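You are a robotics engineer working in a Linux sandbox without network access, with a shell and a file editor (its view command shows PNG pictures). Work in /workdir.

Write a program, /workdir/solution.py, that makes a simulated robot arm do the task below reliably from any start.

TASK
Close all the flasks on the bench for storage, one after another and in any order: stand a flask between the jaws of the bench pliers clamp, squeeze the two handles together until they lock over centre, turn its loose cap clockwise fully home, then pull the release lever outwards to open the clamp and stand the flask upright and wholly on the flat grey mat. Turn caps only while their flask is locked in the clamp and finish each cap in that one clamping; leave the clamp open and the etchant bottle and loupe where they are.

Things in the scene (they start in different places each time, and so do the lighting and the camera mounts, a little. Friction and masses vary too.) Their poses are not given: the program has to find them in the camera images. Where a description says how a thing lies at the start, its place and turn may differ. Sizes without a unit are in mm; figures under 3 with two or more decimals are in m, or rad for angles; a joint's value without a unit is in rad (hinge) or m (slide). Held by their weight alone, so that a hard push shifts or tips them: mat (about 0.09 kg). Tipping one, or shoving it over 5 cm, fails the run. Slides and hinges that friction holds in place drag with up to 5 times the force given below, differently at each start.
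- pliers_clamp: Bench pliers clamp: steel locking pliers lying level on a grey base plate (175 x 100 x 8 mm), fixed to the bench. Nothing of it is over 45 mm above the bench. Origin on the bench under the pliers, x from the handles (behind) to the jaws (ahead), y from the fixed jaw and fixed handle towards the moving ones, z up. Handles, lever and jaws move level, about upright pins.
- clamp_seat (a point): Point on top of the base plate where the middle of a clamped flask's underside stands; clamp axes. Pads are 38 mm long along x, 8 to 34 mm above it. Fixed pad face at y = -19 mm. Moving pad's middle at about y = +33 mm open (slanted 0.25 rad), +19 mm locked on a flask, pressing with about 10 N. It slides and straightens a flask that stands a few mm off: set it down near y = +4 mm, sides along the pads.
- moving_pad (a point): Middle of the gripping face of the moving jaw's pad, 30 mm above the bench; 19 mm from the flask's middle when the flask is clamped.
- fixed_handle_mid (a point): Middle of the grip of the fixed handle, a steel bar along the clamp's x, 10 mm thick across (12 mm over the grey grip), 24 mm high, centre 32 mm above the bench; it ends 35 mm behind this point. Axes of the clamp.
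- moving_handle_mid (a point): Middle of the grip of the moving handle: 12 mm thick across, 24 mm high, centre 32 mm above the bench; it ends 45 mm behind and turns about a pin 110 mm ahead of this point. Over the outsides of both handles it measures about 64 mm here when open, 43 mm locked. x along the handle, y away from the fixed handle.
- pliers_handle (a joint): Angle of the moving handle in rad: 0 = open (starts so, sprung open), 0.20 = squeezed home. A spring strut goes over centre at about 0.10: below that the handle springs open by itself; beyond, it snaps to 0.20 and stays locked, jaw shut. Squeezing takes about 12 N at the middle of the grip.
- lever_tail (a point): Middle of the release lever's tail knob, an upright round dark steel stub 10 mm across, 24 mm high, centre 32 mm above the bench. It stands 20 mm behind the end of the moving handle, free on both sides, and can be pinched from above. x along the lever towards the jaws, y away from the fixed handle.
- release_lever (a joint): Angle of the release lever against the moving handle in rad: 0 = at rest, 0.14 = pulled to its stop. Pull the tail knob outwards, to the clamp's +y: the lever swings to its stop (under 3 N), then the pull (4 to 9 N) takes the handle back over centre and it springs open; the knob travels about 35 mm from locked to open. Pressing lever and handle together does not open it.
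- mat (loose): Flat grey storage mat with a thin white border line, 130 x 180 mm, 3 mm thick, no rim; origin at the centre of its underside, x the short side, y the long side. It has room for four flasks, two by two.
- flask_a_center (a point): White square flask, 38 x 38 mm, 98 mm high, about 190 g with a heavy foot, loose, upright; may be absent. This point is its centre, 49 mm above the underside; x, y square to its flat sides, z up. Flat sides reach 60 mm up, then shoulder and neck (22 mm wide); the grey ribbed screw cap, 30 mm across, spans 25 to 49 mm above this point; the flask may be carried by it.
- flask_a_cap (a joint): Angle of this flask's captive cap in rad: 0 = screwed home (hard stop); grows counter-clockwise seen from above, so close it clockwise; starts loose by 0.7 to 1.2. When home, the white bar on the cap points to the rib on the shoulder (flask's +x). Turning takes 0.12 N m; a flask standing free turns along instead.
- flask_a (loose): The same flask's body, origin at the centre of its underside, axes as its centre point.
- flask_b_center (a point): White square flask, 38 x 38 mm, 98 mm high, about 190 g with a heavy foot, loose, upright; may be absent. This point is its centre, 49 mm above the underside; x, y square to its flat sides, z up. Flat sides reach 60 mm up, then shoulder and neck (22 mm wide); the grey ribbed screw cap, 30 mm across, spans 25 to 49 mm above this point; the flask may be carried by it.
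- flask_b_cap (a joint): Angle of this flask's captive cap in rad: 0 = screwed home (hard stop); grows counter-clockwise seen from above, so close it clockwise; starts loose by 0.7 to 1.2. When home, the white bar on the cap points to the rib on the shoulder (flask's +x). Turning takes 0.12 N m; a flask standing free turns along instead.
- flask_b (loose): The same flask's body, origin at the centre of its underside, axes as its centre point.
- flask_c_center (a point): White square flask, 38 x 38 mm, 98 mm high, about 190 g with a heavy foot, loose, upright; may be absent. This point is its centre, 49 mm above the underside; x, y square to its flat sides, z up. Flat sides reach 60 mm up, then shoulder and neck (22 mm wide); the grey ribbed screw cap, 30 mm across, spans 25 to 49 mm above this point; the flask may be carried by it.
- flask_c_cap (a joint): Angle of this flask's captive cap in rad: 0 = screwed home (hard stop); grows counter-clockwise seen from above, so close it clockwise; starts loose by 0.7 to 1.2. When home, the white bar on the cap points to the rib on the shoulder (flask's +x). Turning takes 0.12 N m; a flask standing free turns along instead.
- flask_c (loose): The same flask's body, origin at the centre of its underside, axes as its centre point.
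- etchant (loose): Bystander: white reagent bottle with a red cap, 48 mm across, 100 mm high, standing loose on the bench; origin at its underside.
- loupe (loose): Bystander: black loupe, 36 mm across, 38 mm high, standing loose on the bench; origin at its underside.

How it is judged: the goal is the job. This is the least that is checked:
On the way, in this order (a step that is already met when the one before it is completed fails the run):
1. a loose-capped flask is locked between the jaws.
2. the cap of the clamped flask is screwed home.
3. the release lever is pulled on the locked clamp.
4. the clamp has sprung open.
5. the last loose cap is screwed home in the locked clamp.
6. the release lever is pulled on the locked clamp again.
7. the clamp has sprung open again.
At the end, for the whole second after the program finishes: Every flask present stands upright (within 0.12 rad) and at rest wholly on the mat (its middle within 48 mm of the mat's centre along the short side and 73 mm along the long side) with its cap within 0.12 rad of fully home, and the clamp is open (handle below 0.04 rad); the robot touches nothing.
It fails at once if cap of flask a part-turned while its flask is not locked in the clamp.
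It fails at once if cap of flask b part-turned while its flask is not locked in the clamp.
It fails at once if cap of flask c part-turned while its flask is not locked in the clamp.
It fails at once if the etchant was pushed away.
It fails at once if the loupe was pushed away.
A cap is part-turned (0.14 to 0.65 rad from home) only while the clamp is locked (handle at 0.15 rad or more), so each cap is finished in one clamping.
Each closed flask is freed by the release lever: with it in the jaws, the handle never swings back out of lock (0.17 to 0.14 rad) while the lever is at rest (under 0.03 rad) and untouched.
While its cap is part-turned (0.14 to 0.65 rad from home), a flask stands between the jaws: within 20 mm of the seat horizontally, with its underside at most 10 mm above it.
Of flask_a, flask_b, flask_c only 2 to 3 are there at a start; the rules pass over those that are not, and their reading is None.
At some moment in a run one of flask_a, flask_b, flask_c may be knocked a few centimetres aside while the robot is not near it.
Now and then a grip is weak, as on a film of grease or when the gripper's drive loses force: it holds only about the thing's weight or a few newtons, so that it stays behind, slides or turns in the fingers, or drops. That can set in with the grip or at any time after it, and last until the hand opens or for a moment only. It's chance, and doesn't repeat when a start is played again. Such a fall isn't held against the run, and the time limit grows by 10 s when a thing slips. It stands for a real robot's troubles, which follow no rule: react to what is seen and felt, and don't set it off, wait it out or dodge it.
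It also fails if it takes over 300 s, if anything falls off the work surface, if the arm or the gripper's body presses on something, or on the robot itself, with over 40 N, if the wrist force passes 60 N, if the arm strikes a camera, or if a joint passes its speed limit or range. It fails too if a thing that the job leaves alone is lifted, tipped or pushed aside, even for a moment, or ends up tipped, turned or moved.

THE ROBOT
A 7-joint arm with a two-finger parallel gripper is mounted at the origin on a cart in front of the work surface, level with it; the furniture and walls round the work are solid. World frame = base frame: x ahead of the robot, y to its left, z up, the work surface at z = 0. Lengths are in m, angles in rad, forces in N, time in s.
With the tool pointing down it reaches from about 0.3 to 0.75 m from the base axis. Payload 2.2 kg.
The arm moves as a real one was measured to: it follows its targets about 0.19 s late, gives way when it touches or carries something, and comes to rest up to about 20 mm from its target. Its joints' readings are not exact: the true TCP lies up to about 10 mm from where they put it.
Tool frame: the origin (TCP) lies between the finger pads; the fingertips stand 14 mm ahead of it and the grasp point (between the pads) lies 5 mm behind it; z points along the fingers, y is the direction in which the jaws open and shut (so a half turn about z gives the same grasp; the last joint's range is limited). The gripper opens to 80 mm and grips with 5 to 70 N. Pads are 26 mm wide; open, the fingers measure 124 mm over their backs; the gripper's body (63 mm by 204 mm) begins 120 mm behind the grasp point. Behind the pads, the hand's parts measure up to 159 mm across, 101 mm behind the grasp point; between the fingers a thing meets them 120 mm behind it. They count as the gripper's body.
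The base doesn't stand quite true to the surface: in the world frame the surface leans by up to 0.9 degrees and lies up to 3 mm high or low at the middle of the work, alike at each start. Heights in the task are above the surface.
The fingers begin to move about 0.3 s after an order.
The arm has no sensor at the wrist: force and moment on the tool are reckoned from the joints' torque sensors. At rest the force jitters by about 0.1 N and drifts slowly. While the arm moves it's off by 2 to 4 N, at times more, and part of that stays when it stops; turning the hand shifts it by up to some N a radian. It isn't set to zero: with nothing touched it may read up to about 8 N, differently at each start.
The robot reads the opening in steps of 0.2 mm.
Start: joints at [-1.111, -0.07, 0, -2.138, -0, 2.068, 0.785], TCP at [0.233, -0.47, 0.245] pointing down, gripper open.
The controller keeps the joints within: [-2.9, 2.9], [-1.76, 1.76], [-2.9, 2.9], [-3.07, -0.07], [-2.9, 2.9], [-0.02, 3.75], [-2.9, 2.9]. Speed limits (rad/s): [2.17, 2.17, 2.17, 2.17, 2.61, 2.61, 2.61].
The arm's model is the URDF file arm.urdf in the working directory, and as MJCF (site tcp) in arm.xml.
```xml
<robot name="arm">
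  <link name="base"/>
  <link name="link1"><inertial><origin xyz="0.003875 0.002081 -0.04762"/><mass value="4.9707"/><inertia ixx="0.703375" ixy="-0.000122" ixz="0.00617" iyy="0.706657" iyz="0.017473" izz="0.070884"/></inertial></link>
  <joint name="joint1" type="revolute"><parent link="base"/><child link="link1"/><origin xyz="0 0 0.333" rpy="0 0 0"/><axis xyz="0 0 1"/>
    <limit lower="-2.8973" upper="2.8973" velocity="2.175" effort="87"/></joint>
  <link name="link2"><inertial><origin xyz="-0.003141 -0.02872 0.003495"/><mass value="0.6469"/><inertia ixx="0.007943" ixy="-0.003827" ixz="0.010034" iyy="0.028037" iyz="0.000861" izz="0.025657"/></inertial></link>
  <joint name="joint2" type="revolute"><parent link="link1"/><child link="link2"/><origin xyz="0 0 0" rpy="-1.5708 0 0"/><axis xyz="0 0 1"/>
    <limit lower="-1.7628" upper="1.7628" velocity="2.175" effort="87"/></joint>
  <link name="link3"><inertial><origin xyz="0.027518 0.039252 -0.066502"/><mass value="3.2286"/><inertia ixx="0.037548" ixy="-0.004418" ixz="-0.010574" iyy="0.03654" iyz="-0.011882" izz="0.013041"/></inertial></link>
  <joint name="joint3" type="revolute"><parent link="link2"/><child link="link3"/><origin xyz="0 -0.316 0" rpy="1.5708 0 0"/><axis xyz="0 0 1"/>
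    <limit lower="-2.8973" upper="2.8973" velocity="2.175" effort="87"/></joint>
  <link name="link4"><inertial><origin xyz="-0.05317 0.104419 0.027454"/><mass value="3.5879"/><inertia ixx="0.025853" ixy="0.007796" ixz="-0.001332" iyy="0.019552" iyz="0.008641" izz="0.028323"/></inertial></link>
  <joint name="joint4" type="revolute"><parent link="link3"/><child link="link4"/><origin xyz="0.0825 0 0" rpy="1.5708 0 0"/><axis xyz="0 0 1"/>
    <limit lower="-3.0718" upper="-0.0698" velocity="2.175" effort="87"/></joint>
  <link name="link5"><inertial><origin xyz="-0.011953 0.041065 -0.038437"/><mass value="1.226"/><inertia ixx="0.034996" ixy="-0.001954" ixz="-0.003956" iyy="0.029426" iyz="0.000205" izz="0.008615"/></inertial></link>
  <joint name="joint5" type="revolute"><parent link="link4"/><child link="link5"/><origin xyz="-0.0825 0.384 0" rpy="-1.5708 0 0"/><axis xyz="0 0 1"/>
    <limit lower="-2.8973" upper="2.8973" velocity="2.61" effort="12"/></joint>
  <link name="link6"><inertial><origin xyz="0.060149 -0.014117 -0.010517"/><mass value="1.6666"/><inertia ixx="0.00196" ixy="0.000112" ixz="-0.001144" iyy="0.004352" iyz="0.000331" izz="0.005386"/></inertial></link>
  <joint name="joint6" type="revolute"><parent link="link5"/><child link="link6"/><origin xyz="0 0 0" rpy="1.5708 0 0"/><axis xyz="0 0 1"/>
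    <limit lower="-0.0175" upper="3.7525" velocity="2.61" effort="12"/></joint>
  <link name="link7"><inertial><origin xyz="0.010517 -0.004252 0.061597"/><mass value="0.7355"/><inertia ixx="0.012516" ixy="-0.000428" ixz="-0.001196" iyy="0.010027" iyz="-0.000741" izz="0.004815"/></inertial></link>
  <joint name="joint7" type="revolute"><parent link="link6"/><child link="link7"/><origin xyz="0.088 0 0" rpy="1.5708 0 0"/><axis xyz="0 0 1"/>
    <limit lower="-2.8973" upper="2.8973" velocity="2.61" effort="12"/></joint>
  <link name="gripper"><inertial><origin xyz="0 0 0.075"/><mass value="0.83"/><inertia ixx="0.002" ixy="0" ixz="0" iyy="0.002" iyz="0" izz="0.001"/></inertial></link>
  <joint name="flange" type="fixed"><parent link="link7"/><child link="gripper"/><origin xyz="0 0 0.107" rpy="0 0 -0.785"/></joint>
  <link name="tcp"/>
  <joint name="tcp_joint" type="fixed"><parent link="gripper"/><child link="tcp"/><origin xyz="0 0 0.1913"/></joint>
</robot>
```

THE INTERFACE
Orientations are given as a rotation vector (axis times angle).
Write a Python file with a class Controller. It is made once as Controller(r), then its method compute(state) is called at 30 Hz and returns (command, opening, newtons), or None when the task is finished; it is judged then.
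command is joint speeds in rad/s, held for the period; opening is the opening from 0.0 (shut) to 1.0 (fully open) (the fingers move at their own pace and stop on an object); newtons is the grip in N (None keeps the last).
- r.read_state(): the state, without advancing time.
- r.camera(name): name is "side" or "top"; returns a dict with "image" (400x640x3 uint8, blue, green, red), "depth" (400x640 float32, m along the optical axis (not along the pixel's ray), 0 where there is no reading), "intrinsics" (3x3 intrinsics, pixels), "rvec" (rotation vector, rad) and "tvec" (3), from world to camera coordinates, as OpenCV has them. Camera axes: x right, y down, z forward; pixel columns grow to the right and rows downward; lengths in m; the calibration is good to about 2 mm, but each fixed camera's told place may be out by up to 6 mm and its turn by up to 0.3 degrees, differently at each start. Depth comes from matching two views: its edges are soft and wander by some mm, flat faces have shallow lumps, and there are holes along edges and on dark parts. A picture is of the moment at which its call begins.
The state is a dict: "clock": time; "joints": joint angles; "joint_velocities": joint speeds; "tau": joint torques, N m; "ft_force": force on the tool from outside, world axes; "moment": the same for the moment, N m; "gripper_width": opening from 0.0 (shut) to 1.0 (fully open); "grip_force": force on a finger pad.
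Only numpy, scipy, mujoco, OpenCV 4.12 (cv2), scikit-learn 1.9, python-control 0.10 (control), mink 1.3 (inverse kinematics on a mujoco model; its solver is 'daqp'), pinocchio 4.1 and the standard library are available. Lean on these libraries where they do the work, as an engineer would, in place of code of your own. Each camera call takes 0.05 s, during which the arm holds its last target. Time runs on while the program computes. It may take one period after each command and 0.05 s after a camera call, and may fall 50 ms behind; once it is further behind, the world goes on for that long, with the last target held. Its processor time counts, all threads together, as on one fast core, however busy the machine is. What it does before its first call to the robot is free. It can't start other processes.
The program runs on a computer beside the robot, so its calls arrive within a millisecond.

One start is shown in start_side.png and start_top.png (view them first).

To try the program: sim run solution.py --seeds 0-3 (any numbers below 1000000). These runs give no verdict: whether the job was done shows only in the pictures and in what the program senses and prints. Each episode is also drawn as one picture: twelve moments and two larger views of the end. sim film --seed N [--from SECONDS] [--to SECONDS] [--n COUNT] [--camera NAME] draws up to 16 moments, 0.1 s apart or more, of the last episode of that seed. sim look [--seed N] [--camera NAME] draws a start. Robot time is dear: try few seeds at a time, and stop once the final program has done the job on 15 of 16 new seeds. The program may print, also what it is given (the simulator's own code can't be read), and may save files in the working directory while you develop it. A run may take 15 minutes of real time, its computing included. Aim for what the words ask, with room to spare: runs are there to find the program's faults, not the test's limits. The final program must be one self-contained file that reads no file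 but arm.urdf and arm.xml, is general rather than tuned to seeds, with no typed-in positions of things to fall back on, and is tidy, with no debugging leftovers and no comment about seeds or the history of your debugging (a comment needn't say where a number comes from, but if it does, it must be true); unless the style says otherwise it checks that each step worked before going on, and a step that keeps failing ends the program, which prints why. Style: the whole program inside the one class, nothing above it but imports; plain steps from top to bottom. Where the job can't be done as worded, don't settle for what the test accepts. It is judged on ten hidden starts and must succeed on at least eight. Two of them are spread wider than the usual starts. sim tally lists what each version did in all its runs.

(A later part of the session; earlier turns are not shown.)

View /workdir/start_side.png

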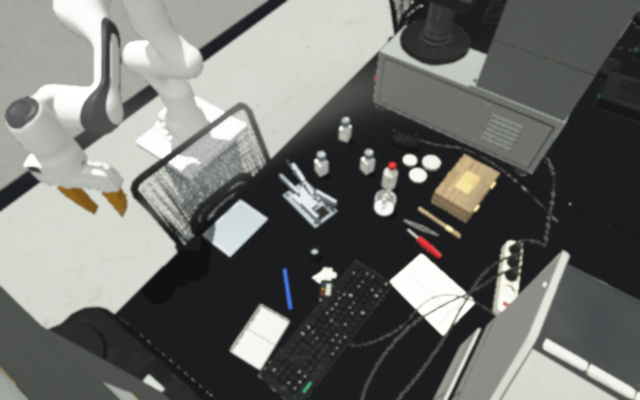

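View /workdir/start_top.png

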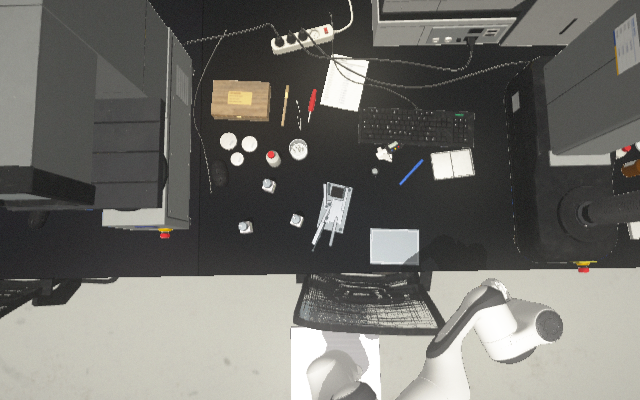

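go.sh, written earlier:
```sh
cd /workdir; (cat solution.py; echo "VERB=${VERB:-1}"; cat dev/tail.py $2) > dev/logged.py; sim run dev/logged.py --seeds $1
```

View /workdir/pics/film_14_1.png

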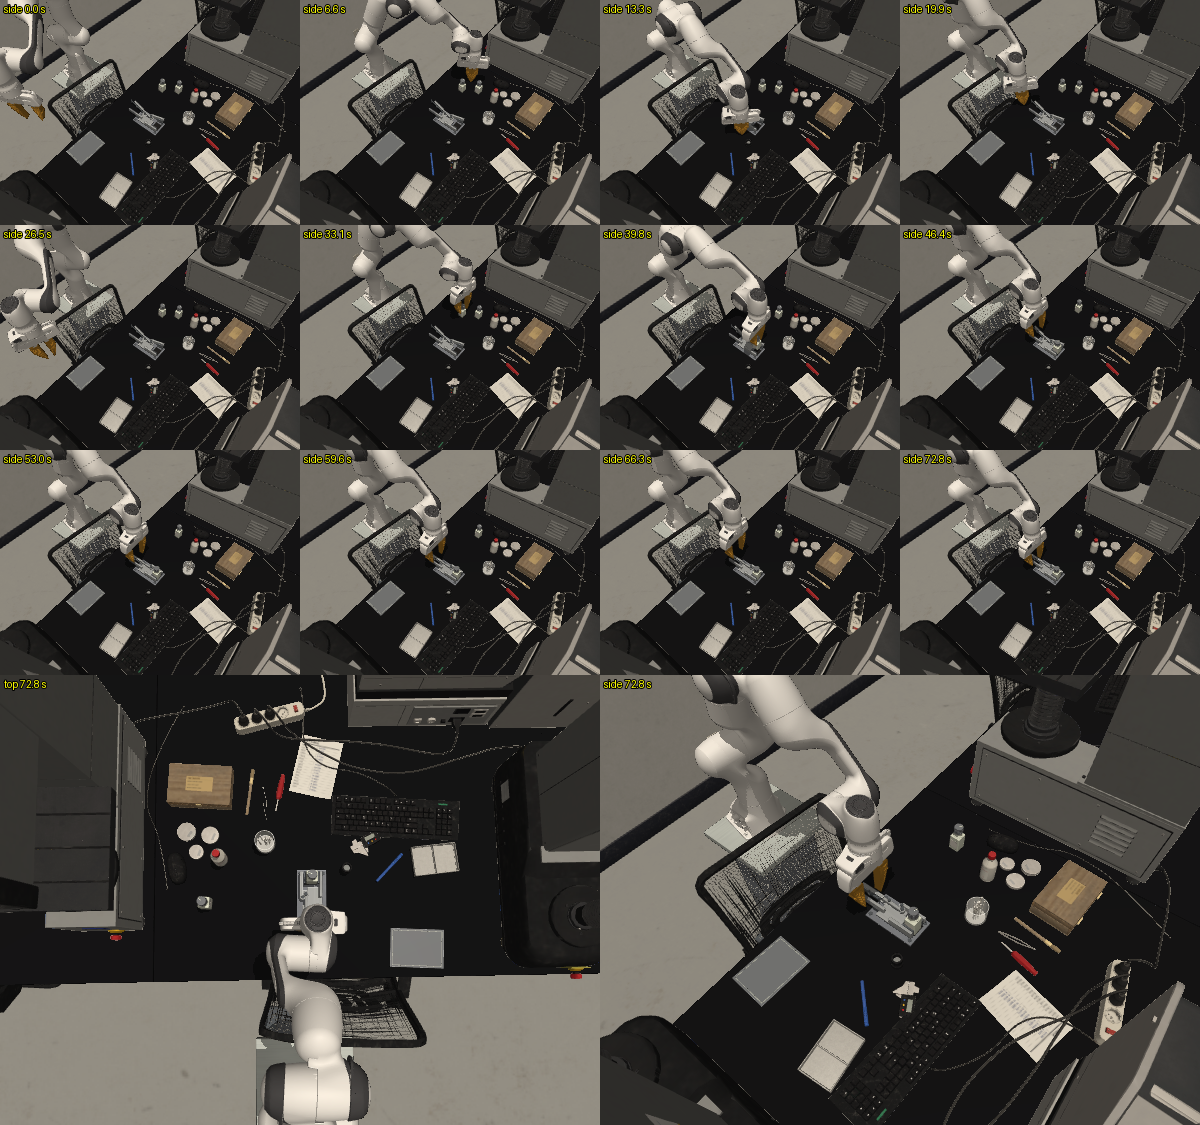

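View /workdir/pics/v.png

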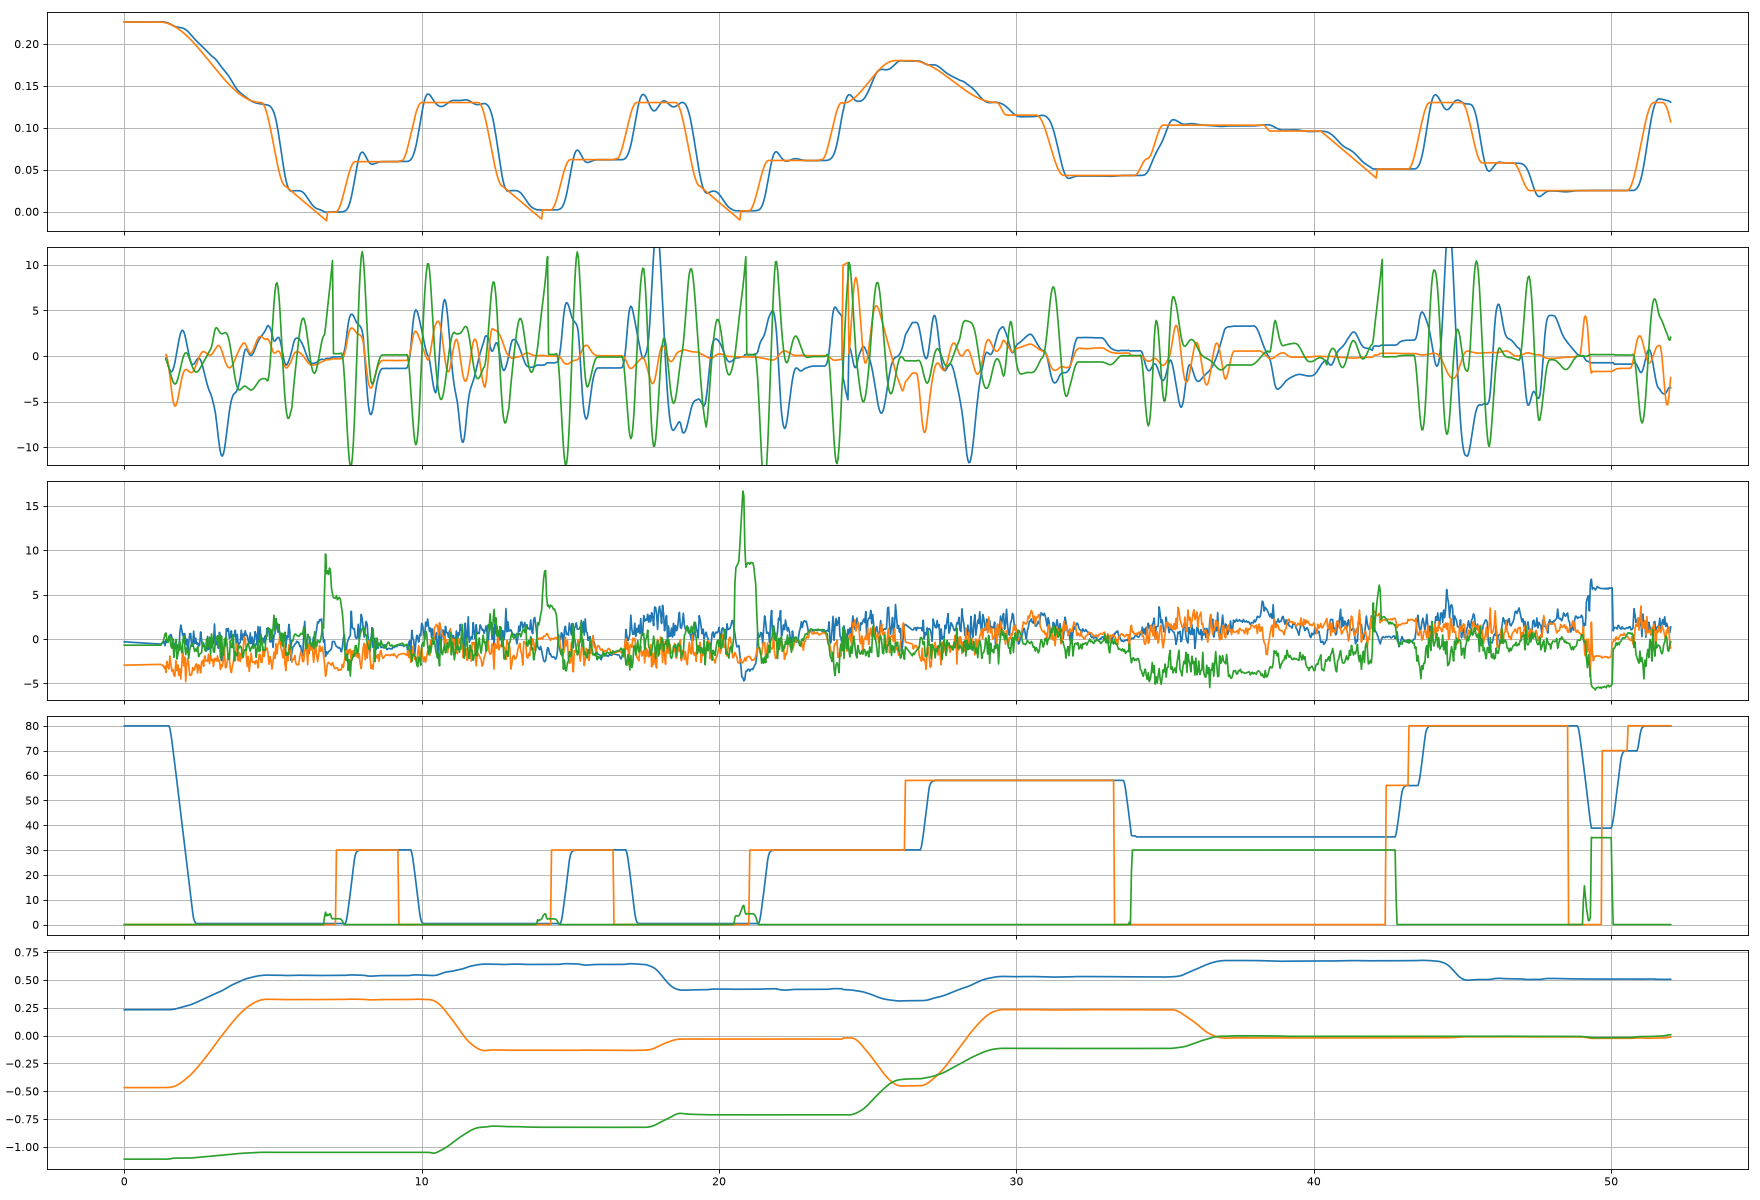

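```bash
cd /workdir; cat > dev/ident3.py <<'E'
from pl import *
from lg import load
np.set_printoptions(suppress=True,linewidth=200)
R=[]
for log in (load(55721)[0],pickle.load(open('data/arm1.pkl','rb'))[0]):
  g=lambda k:np.array([l[k] for l in log]);t=g('clock');q=g('joints');cmd=g('cmd');v=np.gradient(q,t,axis=0);a=np.gradient(v,t,axis=0)
  C=[np.array([np.interp(t-d,t,cmd[:,j]) for j in range(7)]).T for d in(.067,.083,.1,.117)]
  for i in range(5,len(t)):
    if log[i]['grip_force']>0 or t[i]-t[i-5]>.18:continue
    D.qpos[:]=q[i];D.qvel[:]=0;mujoco.mj_forward(m,D);J=np.zeros((6,7));mujoco.mj_jacSite(m,D,J[:3],J[3:],0);Ma=np.zeros(7);mujoco.mj_mulM(m,D,Ma,a[i])
    R.append((J,Ma,[c[i]-q[i] for c in C],v[i],D.qfrc_bias.copy(),D.site_xmat[0].reshape(3,3)[:,2].copy()))
Kq=np.diag([40,30,50,25,35,25,10.])
for off in(0,.09,.1913,.25):
 for di in (1,2,3):
  A=[];B=[];JJ=[]
  for J,Ma,e,v,G,z in R:
    e=e[di];Jp=J[:3]+np.cross(J[3:].T,-off*z).T;P=Jp.T@Jp;Q=J[3:].T@J[3:]
    row=np.c_[-P@e,P@v,Q@v,Ma,J[2],G,np.diag(v),np.diag(np.sign(v)),np.eye(7)];k=abs(v)>.01
    A+=list(row[k]);B+=list((Kq@e+15*Q@e)[k]);JJ+=list(np.where(k)[0])
  A=np.array(A);B=np.array(B);JJ=np.array(JJ);x=np.linalg.lstsq(A,B)[0];print(off,di,x[:6].round(2),np.round([(B-A@x)[JJ==j].std() for j in range(7)],3))
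  if di==2:print(x[6:].reshape(3,7).round(2))
E
python3 -W ignore dev/ident3.py
```

```text
0 1 [93.45  3.19  2.3   0.5  -0.78  0.01] [0.21  0.19  0.299 0.352 0.024 0.17  0.064]
0 2 [86.47  1.57  2.07  0.41 -0.69  0.01] [0.203 0.189 0.279 0.303 0.025 0.125 0.033]
[[ 5.89  5.8  -0.61  6.05  3.61  2.61  1.25]
 [ 0.55  0.52  0.81  0.31  0.91  0.7   0.36]
 [-0.05 -0.59  0.03  0.23  0.06  0.1   0.02]]
0 3 [73.99 -0.67  1.83  0.32 -0.69  0.  ] [0.201 0.198 0.268 0.265 0.025 0.098 0.032]
0.09 1 [184.84  14.67   2.24   0.7    0.24  -0.  ] [0.211 0.155 0.266 0.299 0.021 0.145 0.057]
0.09 2 [176.41  11.8    2.01   0.57   0.26  -0.  ] [0.204 0.156 0.239 0.254 0.022 0.102 0.021]
[[ 5.7   6.13  2.23  6.13  3.01  2.6   1.27]
 [ 0.62  0.66  0.75  0.43  0.9   0.68  0.36]
 [-0.01 -0.47  0.06  0.06  0.07  0.04  0.02]]
0.09 3 [153.61   7.27   1.78   0.44   0.08  -0.  ] [0.197 0.178 0.231 0.229 0.022 0.075 0.023]
0.1913 1 [338.55  33.72   2.16   1.03   1.55  -0.01] [0.25  0.177 0.215 0.157 0.007 0.085 0.051]
0.1913 2 [321.89  28.09   1.93   0.84   1.45  -0.01] [0.243 0.16  0.166 0.137 0.003 0.069 0.017]
[[ 5.39  6.98  6.24  6.04  3.43  2.56  1.3 ]
 [ 0.75  0.94  0.65  0.64  0.83  0.63  0.37]
 [ 0.03 -0.32  0.1  -0.16  0.08 -0.02  0.01]]
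0.1913 3 [267.66  18.42   1.72   0.62   0.92  -0.01] [0.222 0.189 0.166 0.155 0.003 0.092 0.02 ]
0.25 1 [313.65  29.98   2.18   0.98   0.79  -0.  ] [0.254 0.228 0.232 0.164 0.03  0.247 0.051]
0.25 2 [289.06  23.78   1.96   0.78   0.68  -0.  ] [0.24  0.207 0.177 0.153 0.024 0.237 0.015]
[[ 5.51  7.45  4.11  5.56  4.15  2.6   1.29]
 [ 0.77  0.92  0.67  0.62  0.78  0.66  0.37]
 [-0.   -0.45  0.08 -0.05  0.08  0.04  0.01]]
0.25 3 [230.16  14.19   1.75   0.56   0.22  -0.  ] [0.219 0.221 0.175 0.161 0.017 0.237 0.021]
```

```bash
cd /workdir; python3 - <<'E'
s=open('solution.py').read()
a=s.index("    def start_servo")
s=s[:a]+'''    def start_servo(self):
        self.target = self.state["joints"].copy()
        self.plan = deque([self.target] * 6, maxlen=6)
        self.sent = deque([self.target] * 3, maxlen=3)
        self.trim = np.zeros(7)
        self.goal = np.zeros(4)
        self.goal = self.hand()
        self.plan.extend([self.joints_for(self.goal)] * 6)
        self.trail = deque([(self.goal[2], self.goal[2], self.trim)] * 10, maxlen=10)

    def joints_for(self, pose):
        rotation = Rotation.from_euler("xz", (np.pi, pose[3])).as_matrix()
        tcp = pose[:3] + self.arm_error([pose[:2]])[0] - 0.014 * rotation[:, 2]
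        self.tool_task.set_target(mink.SE3.from_rotation_and_translation(mink.SO3.from_matrix(rotation), tcp))
        self.arm.update(self.plan[-1])
        for _ in range(2):
            self.arm.integrate_inplace(mink.solve_ik(self.arm, [self.tool_task, self.elbow_task], 1, "daqp", 1e-4), 1)
        return self.arm.q

    def tick(self, firm=True):
        """One control period towards self.goal.

        The arm acts like a spring to its target, so the target leads the plan by the torque that the
        motion needs. When firm, an integral trim also takes out the error that is left; otherwise the
        arm keeps its give.
        """
        self.plan.append(self.joints_for(self.goal))
        before, now, after = list(self.plan)[-3:]
        speed, acceleration = (after - before) / (2 * self.DT), (after - 2 * now + before) / self.DT ** 2
        jacobian = self.arm.get_frame_jacobian("tcp", "site")
        stiffness = np.diag(self.JOINT_STIFFNESS) + jacobian.T @ np.diag(self.TOOL_STIFFNESS) @ jacobian
        damping = np.diag(self.JOINT_DAMPING) + jacobian.T @ np.diag(self.TOOL_DAMPING) @ jacobian
        error = (self.plan[1] - self.state["joints"]) * firm  # against the plan that is due now
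        self.trim = np.clip(self.trim + self.KI * self.DT * stiffness @ error, -10, 10)
        friction = self.KF * np.tanh((speed + self.KL * error) / 0.01) * self.JOINT_FRICTION
        torque = self.arm.get_inertia_matrix() @ acceleration + damping @ speed + friction + self.trim
        speeds = np.clip((now + self.KP*error + np.linalg.solve(stiffness, torque) - self.target) / self.DT, -1.9, 1.9)
        self.target = self.target + speeds * self.DT
        self.sent.append(self.target)
        yield speeds, self.gap / 0.08, self.newtons
        drive = stiffness @ (self.sent[0] - self.state["joints"]) - damping @ self.state["joint_velocities"]
        self.twist = drive[6]  # clockwise torque of the last joint, its own friction included
        self.trail.append((self.goal[2], self.hand()[2], self.trim))
'''
s=s.replace('''    CELL = 0.004
''','''    CELL = 0.004

    # How the arm follows its targets, fitted to its recorded motion.
    JOINT_STIFFNESS = (40, 30, 50, 25, 35, 25, 10)
    JOINT_DAMPING = (5.4, 7.0, 6.2, 6.0, 3.4, 2.5, 1.27)
    JOINT_FRICTION = (0.75, 0.94, 0.65, 0.64, 0.8, 0.63, 0.37)
    TOOL_STIFFNESS = (380, 380, 380, 15, 15, 15)
    TOOL_DAMPING = (35, 35, 35, 2, 2, 2)
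    KI,KF,KL,KP=2,.8,2,0
''')
s=s.replace('''            self.goal = start + way * (1 - np.cos(np.pi * i / count)) / 2
''','''            self.goal = start + way * np.polyval((6, -15, 10, 0, 0, 0), i / count)
''').replace("2.6 * np.sqrt(length), abs(way[3]) / 0.7)","2 * np.cbrt(length), 1.4 * np.sqrt(abs(way[3])))")
open('solution.py','w').write(s)
E
cat > dev/plant.py <<'E'
import sys;sys.path.insert(0,'.')
import numpy as np,mujoco
from solution import Controller
from multiprocessing import Pool
Kq=np.diag([40,30,50,25,35,25,10.]);Kx=np.diag([400]*3+[15]*3);Dq=np.diag([4,6,5,5,3,2,1.]);Dx=np.diag([37]*3+[2]*3)
def run(c,fs=1,load=0):
    M=mujoco.MjModel.from_xml_path('arm.xml');M.opt.gravity[:]=0;M.dof_frictionloss[:]=np.array([.8,1,.6,.7,.8,.6,.37])*fs;M.dof_solimp[:,:2]=.9999;M.dof_solref[:,0]=.005;M.opt.timestep=1/600;M.dof_damping[:]=[1.3,.8,1,1.2,.4,.5,.26]
    d=mujoco.MjData(M);d.qpos[:]=[-1.111,-0.07,0,-2.138,0,2.068,0.785];C=[d.qpos.copy()]*5;J=np.zeros((6,7));L=[]
    while 1:
        o=c.compute(dict(clock=d.time,joints=d.qpos.copy(),joint_velocities=d.qvel.copy(),gripper_width=.45,grip_force=20,ft_force=np.zeros(3)))
        if o is None:return L
        C.append(C[-1]+o[0]/30);L.append((c.goal.copy(),c.hand(),d.qpos.copy(),d.qvel.copy()))
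        for k in range(20):
            mujoco.mj_step1(M,d);mujoco.mj_jacSite(M,d,J[:3],J[3:],0);u=C[-4]+(C[-3]-C[-4])*k/20
            d.qfrc_applied[:]=(Kq+J.T@Kx@J)@(u-d.qpos)-(Dq+J.T@Dx@J)@d.qvel-J[2]*(1.5+getattr(c,'load',0));mujoco.mj_step2(M,d)
class T(Controller):
    def job(s):
        s.start_servo();s.E=[]
        for p in[(.5,.3,.115,.5),(.67,0,.1,0),(.5,0,.058,0),(.67,0,.115,.7),(.42,0,.058,0),(.45,-.35,.1,0)]:
            yield from s.travel(p,within=.0015);yield from s.move(s.at_height(p[2]-.04),speed=.06,within=.001);yield from s.wait(.7,False);s.E.append(np.linalg.norm((s.hand()-s.goal)[:3])*1e3);s.load=2-getattr(s,'load',0)
def f(a):
    o=[]
    for fs in(.7,1,1.4):
        c=T(None);c.KI,c.KF,c.KL,c.KP=a;L=run(c,fs);e=np.array([np.linalg.norm((x[0]-y[1])[:3]) for x,y in zip(L[30:],L[34:])])*1e3
        o.append(f'T {len(L)/30:.1f} rms {np.sqrt((e**2).mean()):.1f} max {e.max():.1f} end {max(c.E):.1f}')
    return a,o
if __name__=='__main__':
    for r in Pool(4).map(f,[(2,.8,2,0),(2,.8,5,0),(2,.8,10,0),(3,.8,5,.4),(4,.8,5,.5),(2,1,5,.4),(2,.8,5,.5),(3,.8,10,.5)]):print(*r)
E
OMP_NUM_THREADS=1 python3 dev/plant.py
```

```text
(2, 0.8, 2, 0) ['T 26.8 rms 1.7 max 5.3 end 0.5', 'T 27.1 rms 1.9 max 5.4 end 0.7', 'T 37.3 rms 2.7 max 8.3 end 1.0']
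(2, 0.8, 5, 0) ['T 26.7 rms 1.7 max 5.3 end 0.5', 'T 26.9 rms 1.9 max 5.3 end 0.7', 'T 40.2 rms 2.5 max 8.4 end 1.0']
(2, 0.8, 10, 0) ['T 26.7 rms 1.7 max 5.2 end 0.5', 'T 26.9 rms 1.8 max 5.4 end 0.9', 'T 35.4 rms 2.7 max 8.6 end 0.8']
(3, 0.8, 5, 0.4) ['T 26.8 rms 1.3 max 4.3 end 0.5', 'T 26.9 rms 1.4 max 4.7 end 0.4', 'T 27.7 rms 2.1 max 7.8 end 0.6']
(4, 0.8, 5, 0.5) ['T 26.8 rms 1.2 max 3.9 end 0.8', 'T 27.0 rms 1.3 max 4.5 end 0.2', 'T 28.8 rms 2.1 max 7.6 end 1.9']
(2, 1, 5, 0.4) ['T 26.7 rms 1.6 max 5.8 end 0.4', 'T 26.8 rms 1.3 max 4.0 end 0.6', 'T 27.4 rms 1.8 max 6.4 end 0.9']
(2, 0.8, 5, 0.5) ['T 26.8 rms 1.3 max 4.2 end 0.6', 'T 26.8 rms 1.4 max 4.6 end 0.8', 'T 28.9 rms 2.1 max 7.7 end 0.9']
(3, 0.8, 10, 0.5) ['T 26.8 rms 1.2 max 4.1 end 0.6', 'T 26.9 rms 1.3 max 4.4 end 0.4', 'T 27.5 rms 2.0 max 7.5 end 0.8']
```

```bash
cd /workdir; python3 - <<'E'
s=open('solution.py').read()
s=s.replace("    KI,KF,KL,KP=2,.8,2,0\n","").replace("self.KI","3").replace("self.KF","0.9").replace("self.KL","5").replace("self.KP*error","0.4 * error")
s=s.replace("self.trail[-7][0], self","self.trail[-5][0], self").replace("self.trim = self.trail[-8][2]","self.trim = self.trail[0][2]")
s=s.replace('''                self.goal[2] = self.hand()[2]
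                self.trim = self.trail[0][2]
                yield from self.wait(0.3, firm=False)
''','''                self.trim = self.trail[0][2]
                yield from self.move(self.at_height(self.hand()[2]), firm=False)
''')
s=s.replace('''        return self.state["gripper_width"] * 0.08
''','''        """The gap between the pads; the fingers bend by about 0.1 mm for each newton of grip."""
        return self.state["gripper_width"] * 0.08 + self.state["grip_force"] * 0.0001
''')
open('solution.py','w').write(s)
E
cat > dev/one.py <<'E'
    def next_flask(s):
        return None if any(f.closed for f in s.flasks) else super().next_flask()
E
bash dev/go.sh 1 dev/one.py
```

```text
seed 1: ran (74.35 s, 0.47 s of it while the program computed)
  peaks (forces smoothed over 0.04 s; joint_speed as a share of its limit): {'wrist_N': 14.09, 'joint_speed': 0.61}
  printed:
       0.0 s  found the clamp, the mat and 2 flasks
    log 55721
    cal [ 0.541  0.324  0.06  -1.048] [  9.1 -10.1] -0.0
    cal [ 0.641 -0.132  0.06  -0.824] [  5.7 -13.9] 2.4
    cal [ 0.417 -0.032  0.06  -0.711] [  6.8 -10.6] 2.1
      36.2 s     letgo at [58.6  4.5] z 54.6 w 37.9 F 30.0 [ 0.3  0.9 -0.7]
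      41.8 s     letgo at [-105.3   -0.3] z 25.2 w 42.1 F 35.0 [ 2.7  1.2 -2.2]
      42.6 s  clamp locked
      50.6 s     letgo at [58.9 -3.5] z 81.9 w 28.5 F 10.0 [ 0.9 -3.6  0.2]
      57.7 s     letgo at [-173.4   48. ] z 25.0 w 7.1 F 15.0 [ 1.4 -0.1  0.8]
      60.8 s  clamp open
      69.9 s     letgo at [-210.4 -395.9] z 48.7 w 38.1 F 30.0 [ 0.1 -0.1 -1.4]
      72.8 s  all flasks are closed and on the mat, and the clamp is open
seed 1 drawn, picture: /workdir/pics/film_15_1.png
1 run
```

```bash
cd /workdir; sed -i 's/gap=s.gap,/gap=s.gap,twist=getattr(s,"twist",0),/' dev/tail.py; python3 dev/lg.py 55721 0 75; cat > dev/cap.py <<'E'
from lg import *
L,P=load(sys.argv[1]);a,b=map(float,sys.argv[2:4]);L=[l for l in L if a<=l['clock']<=b]
g=lambda k:np.array([l[k] for l in L]);t=g('clock');q=g('joints');v=g('joint_velocities');c=g('cmd')
fig,ax=plt.subplots(4,1,figsize=(16,12),sharex=True)
e=c[:-3]-q[3:];ax[0].plot(t[3:],25*e[:,6]-15*e[:,0]-3.27*v[3:,6]);ax[0].plot(t,g('tau')[:,6],t,g('moment')[:,2])
if 'twist' in L[0]:ax[0].plot(t,g('twist'),'k')
ax[1].plot(t,g('hand')[:,3],t,v[:,6]);ax[2].plot(t,g('gripper_width')*80,t,g('grip_force'),t,g('ft_force'));ax[3].plot(t,(g('hand')-g('goal'))[:,:3]*1e3)
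for x in ax:x.grid()
plt.tight_layout();plt.savefig('pics/w.png',dpi=80)
E
python3 dev/cap.py 55721 45.5 52
```

View /workdir/pics/v.png

View /workdir/pics/w.png

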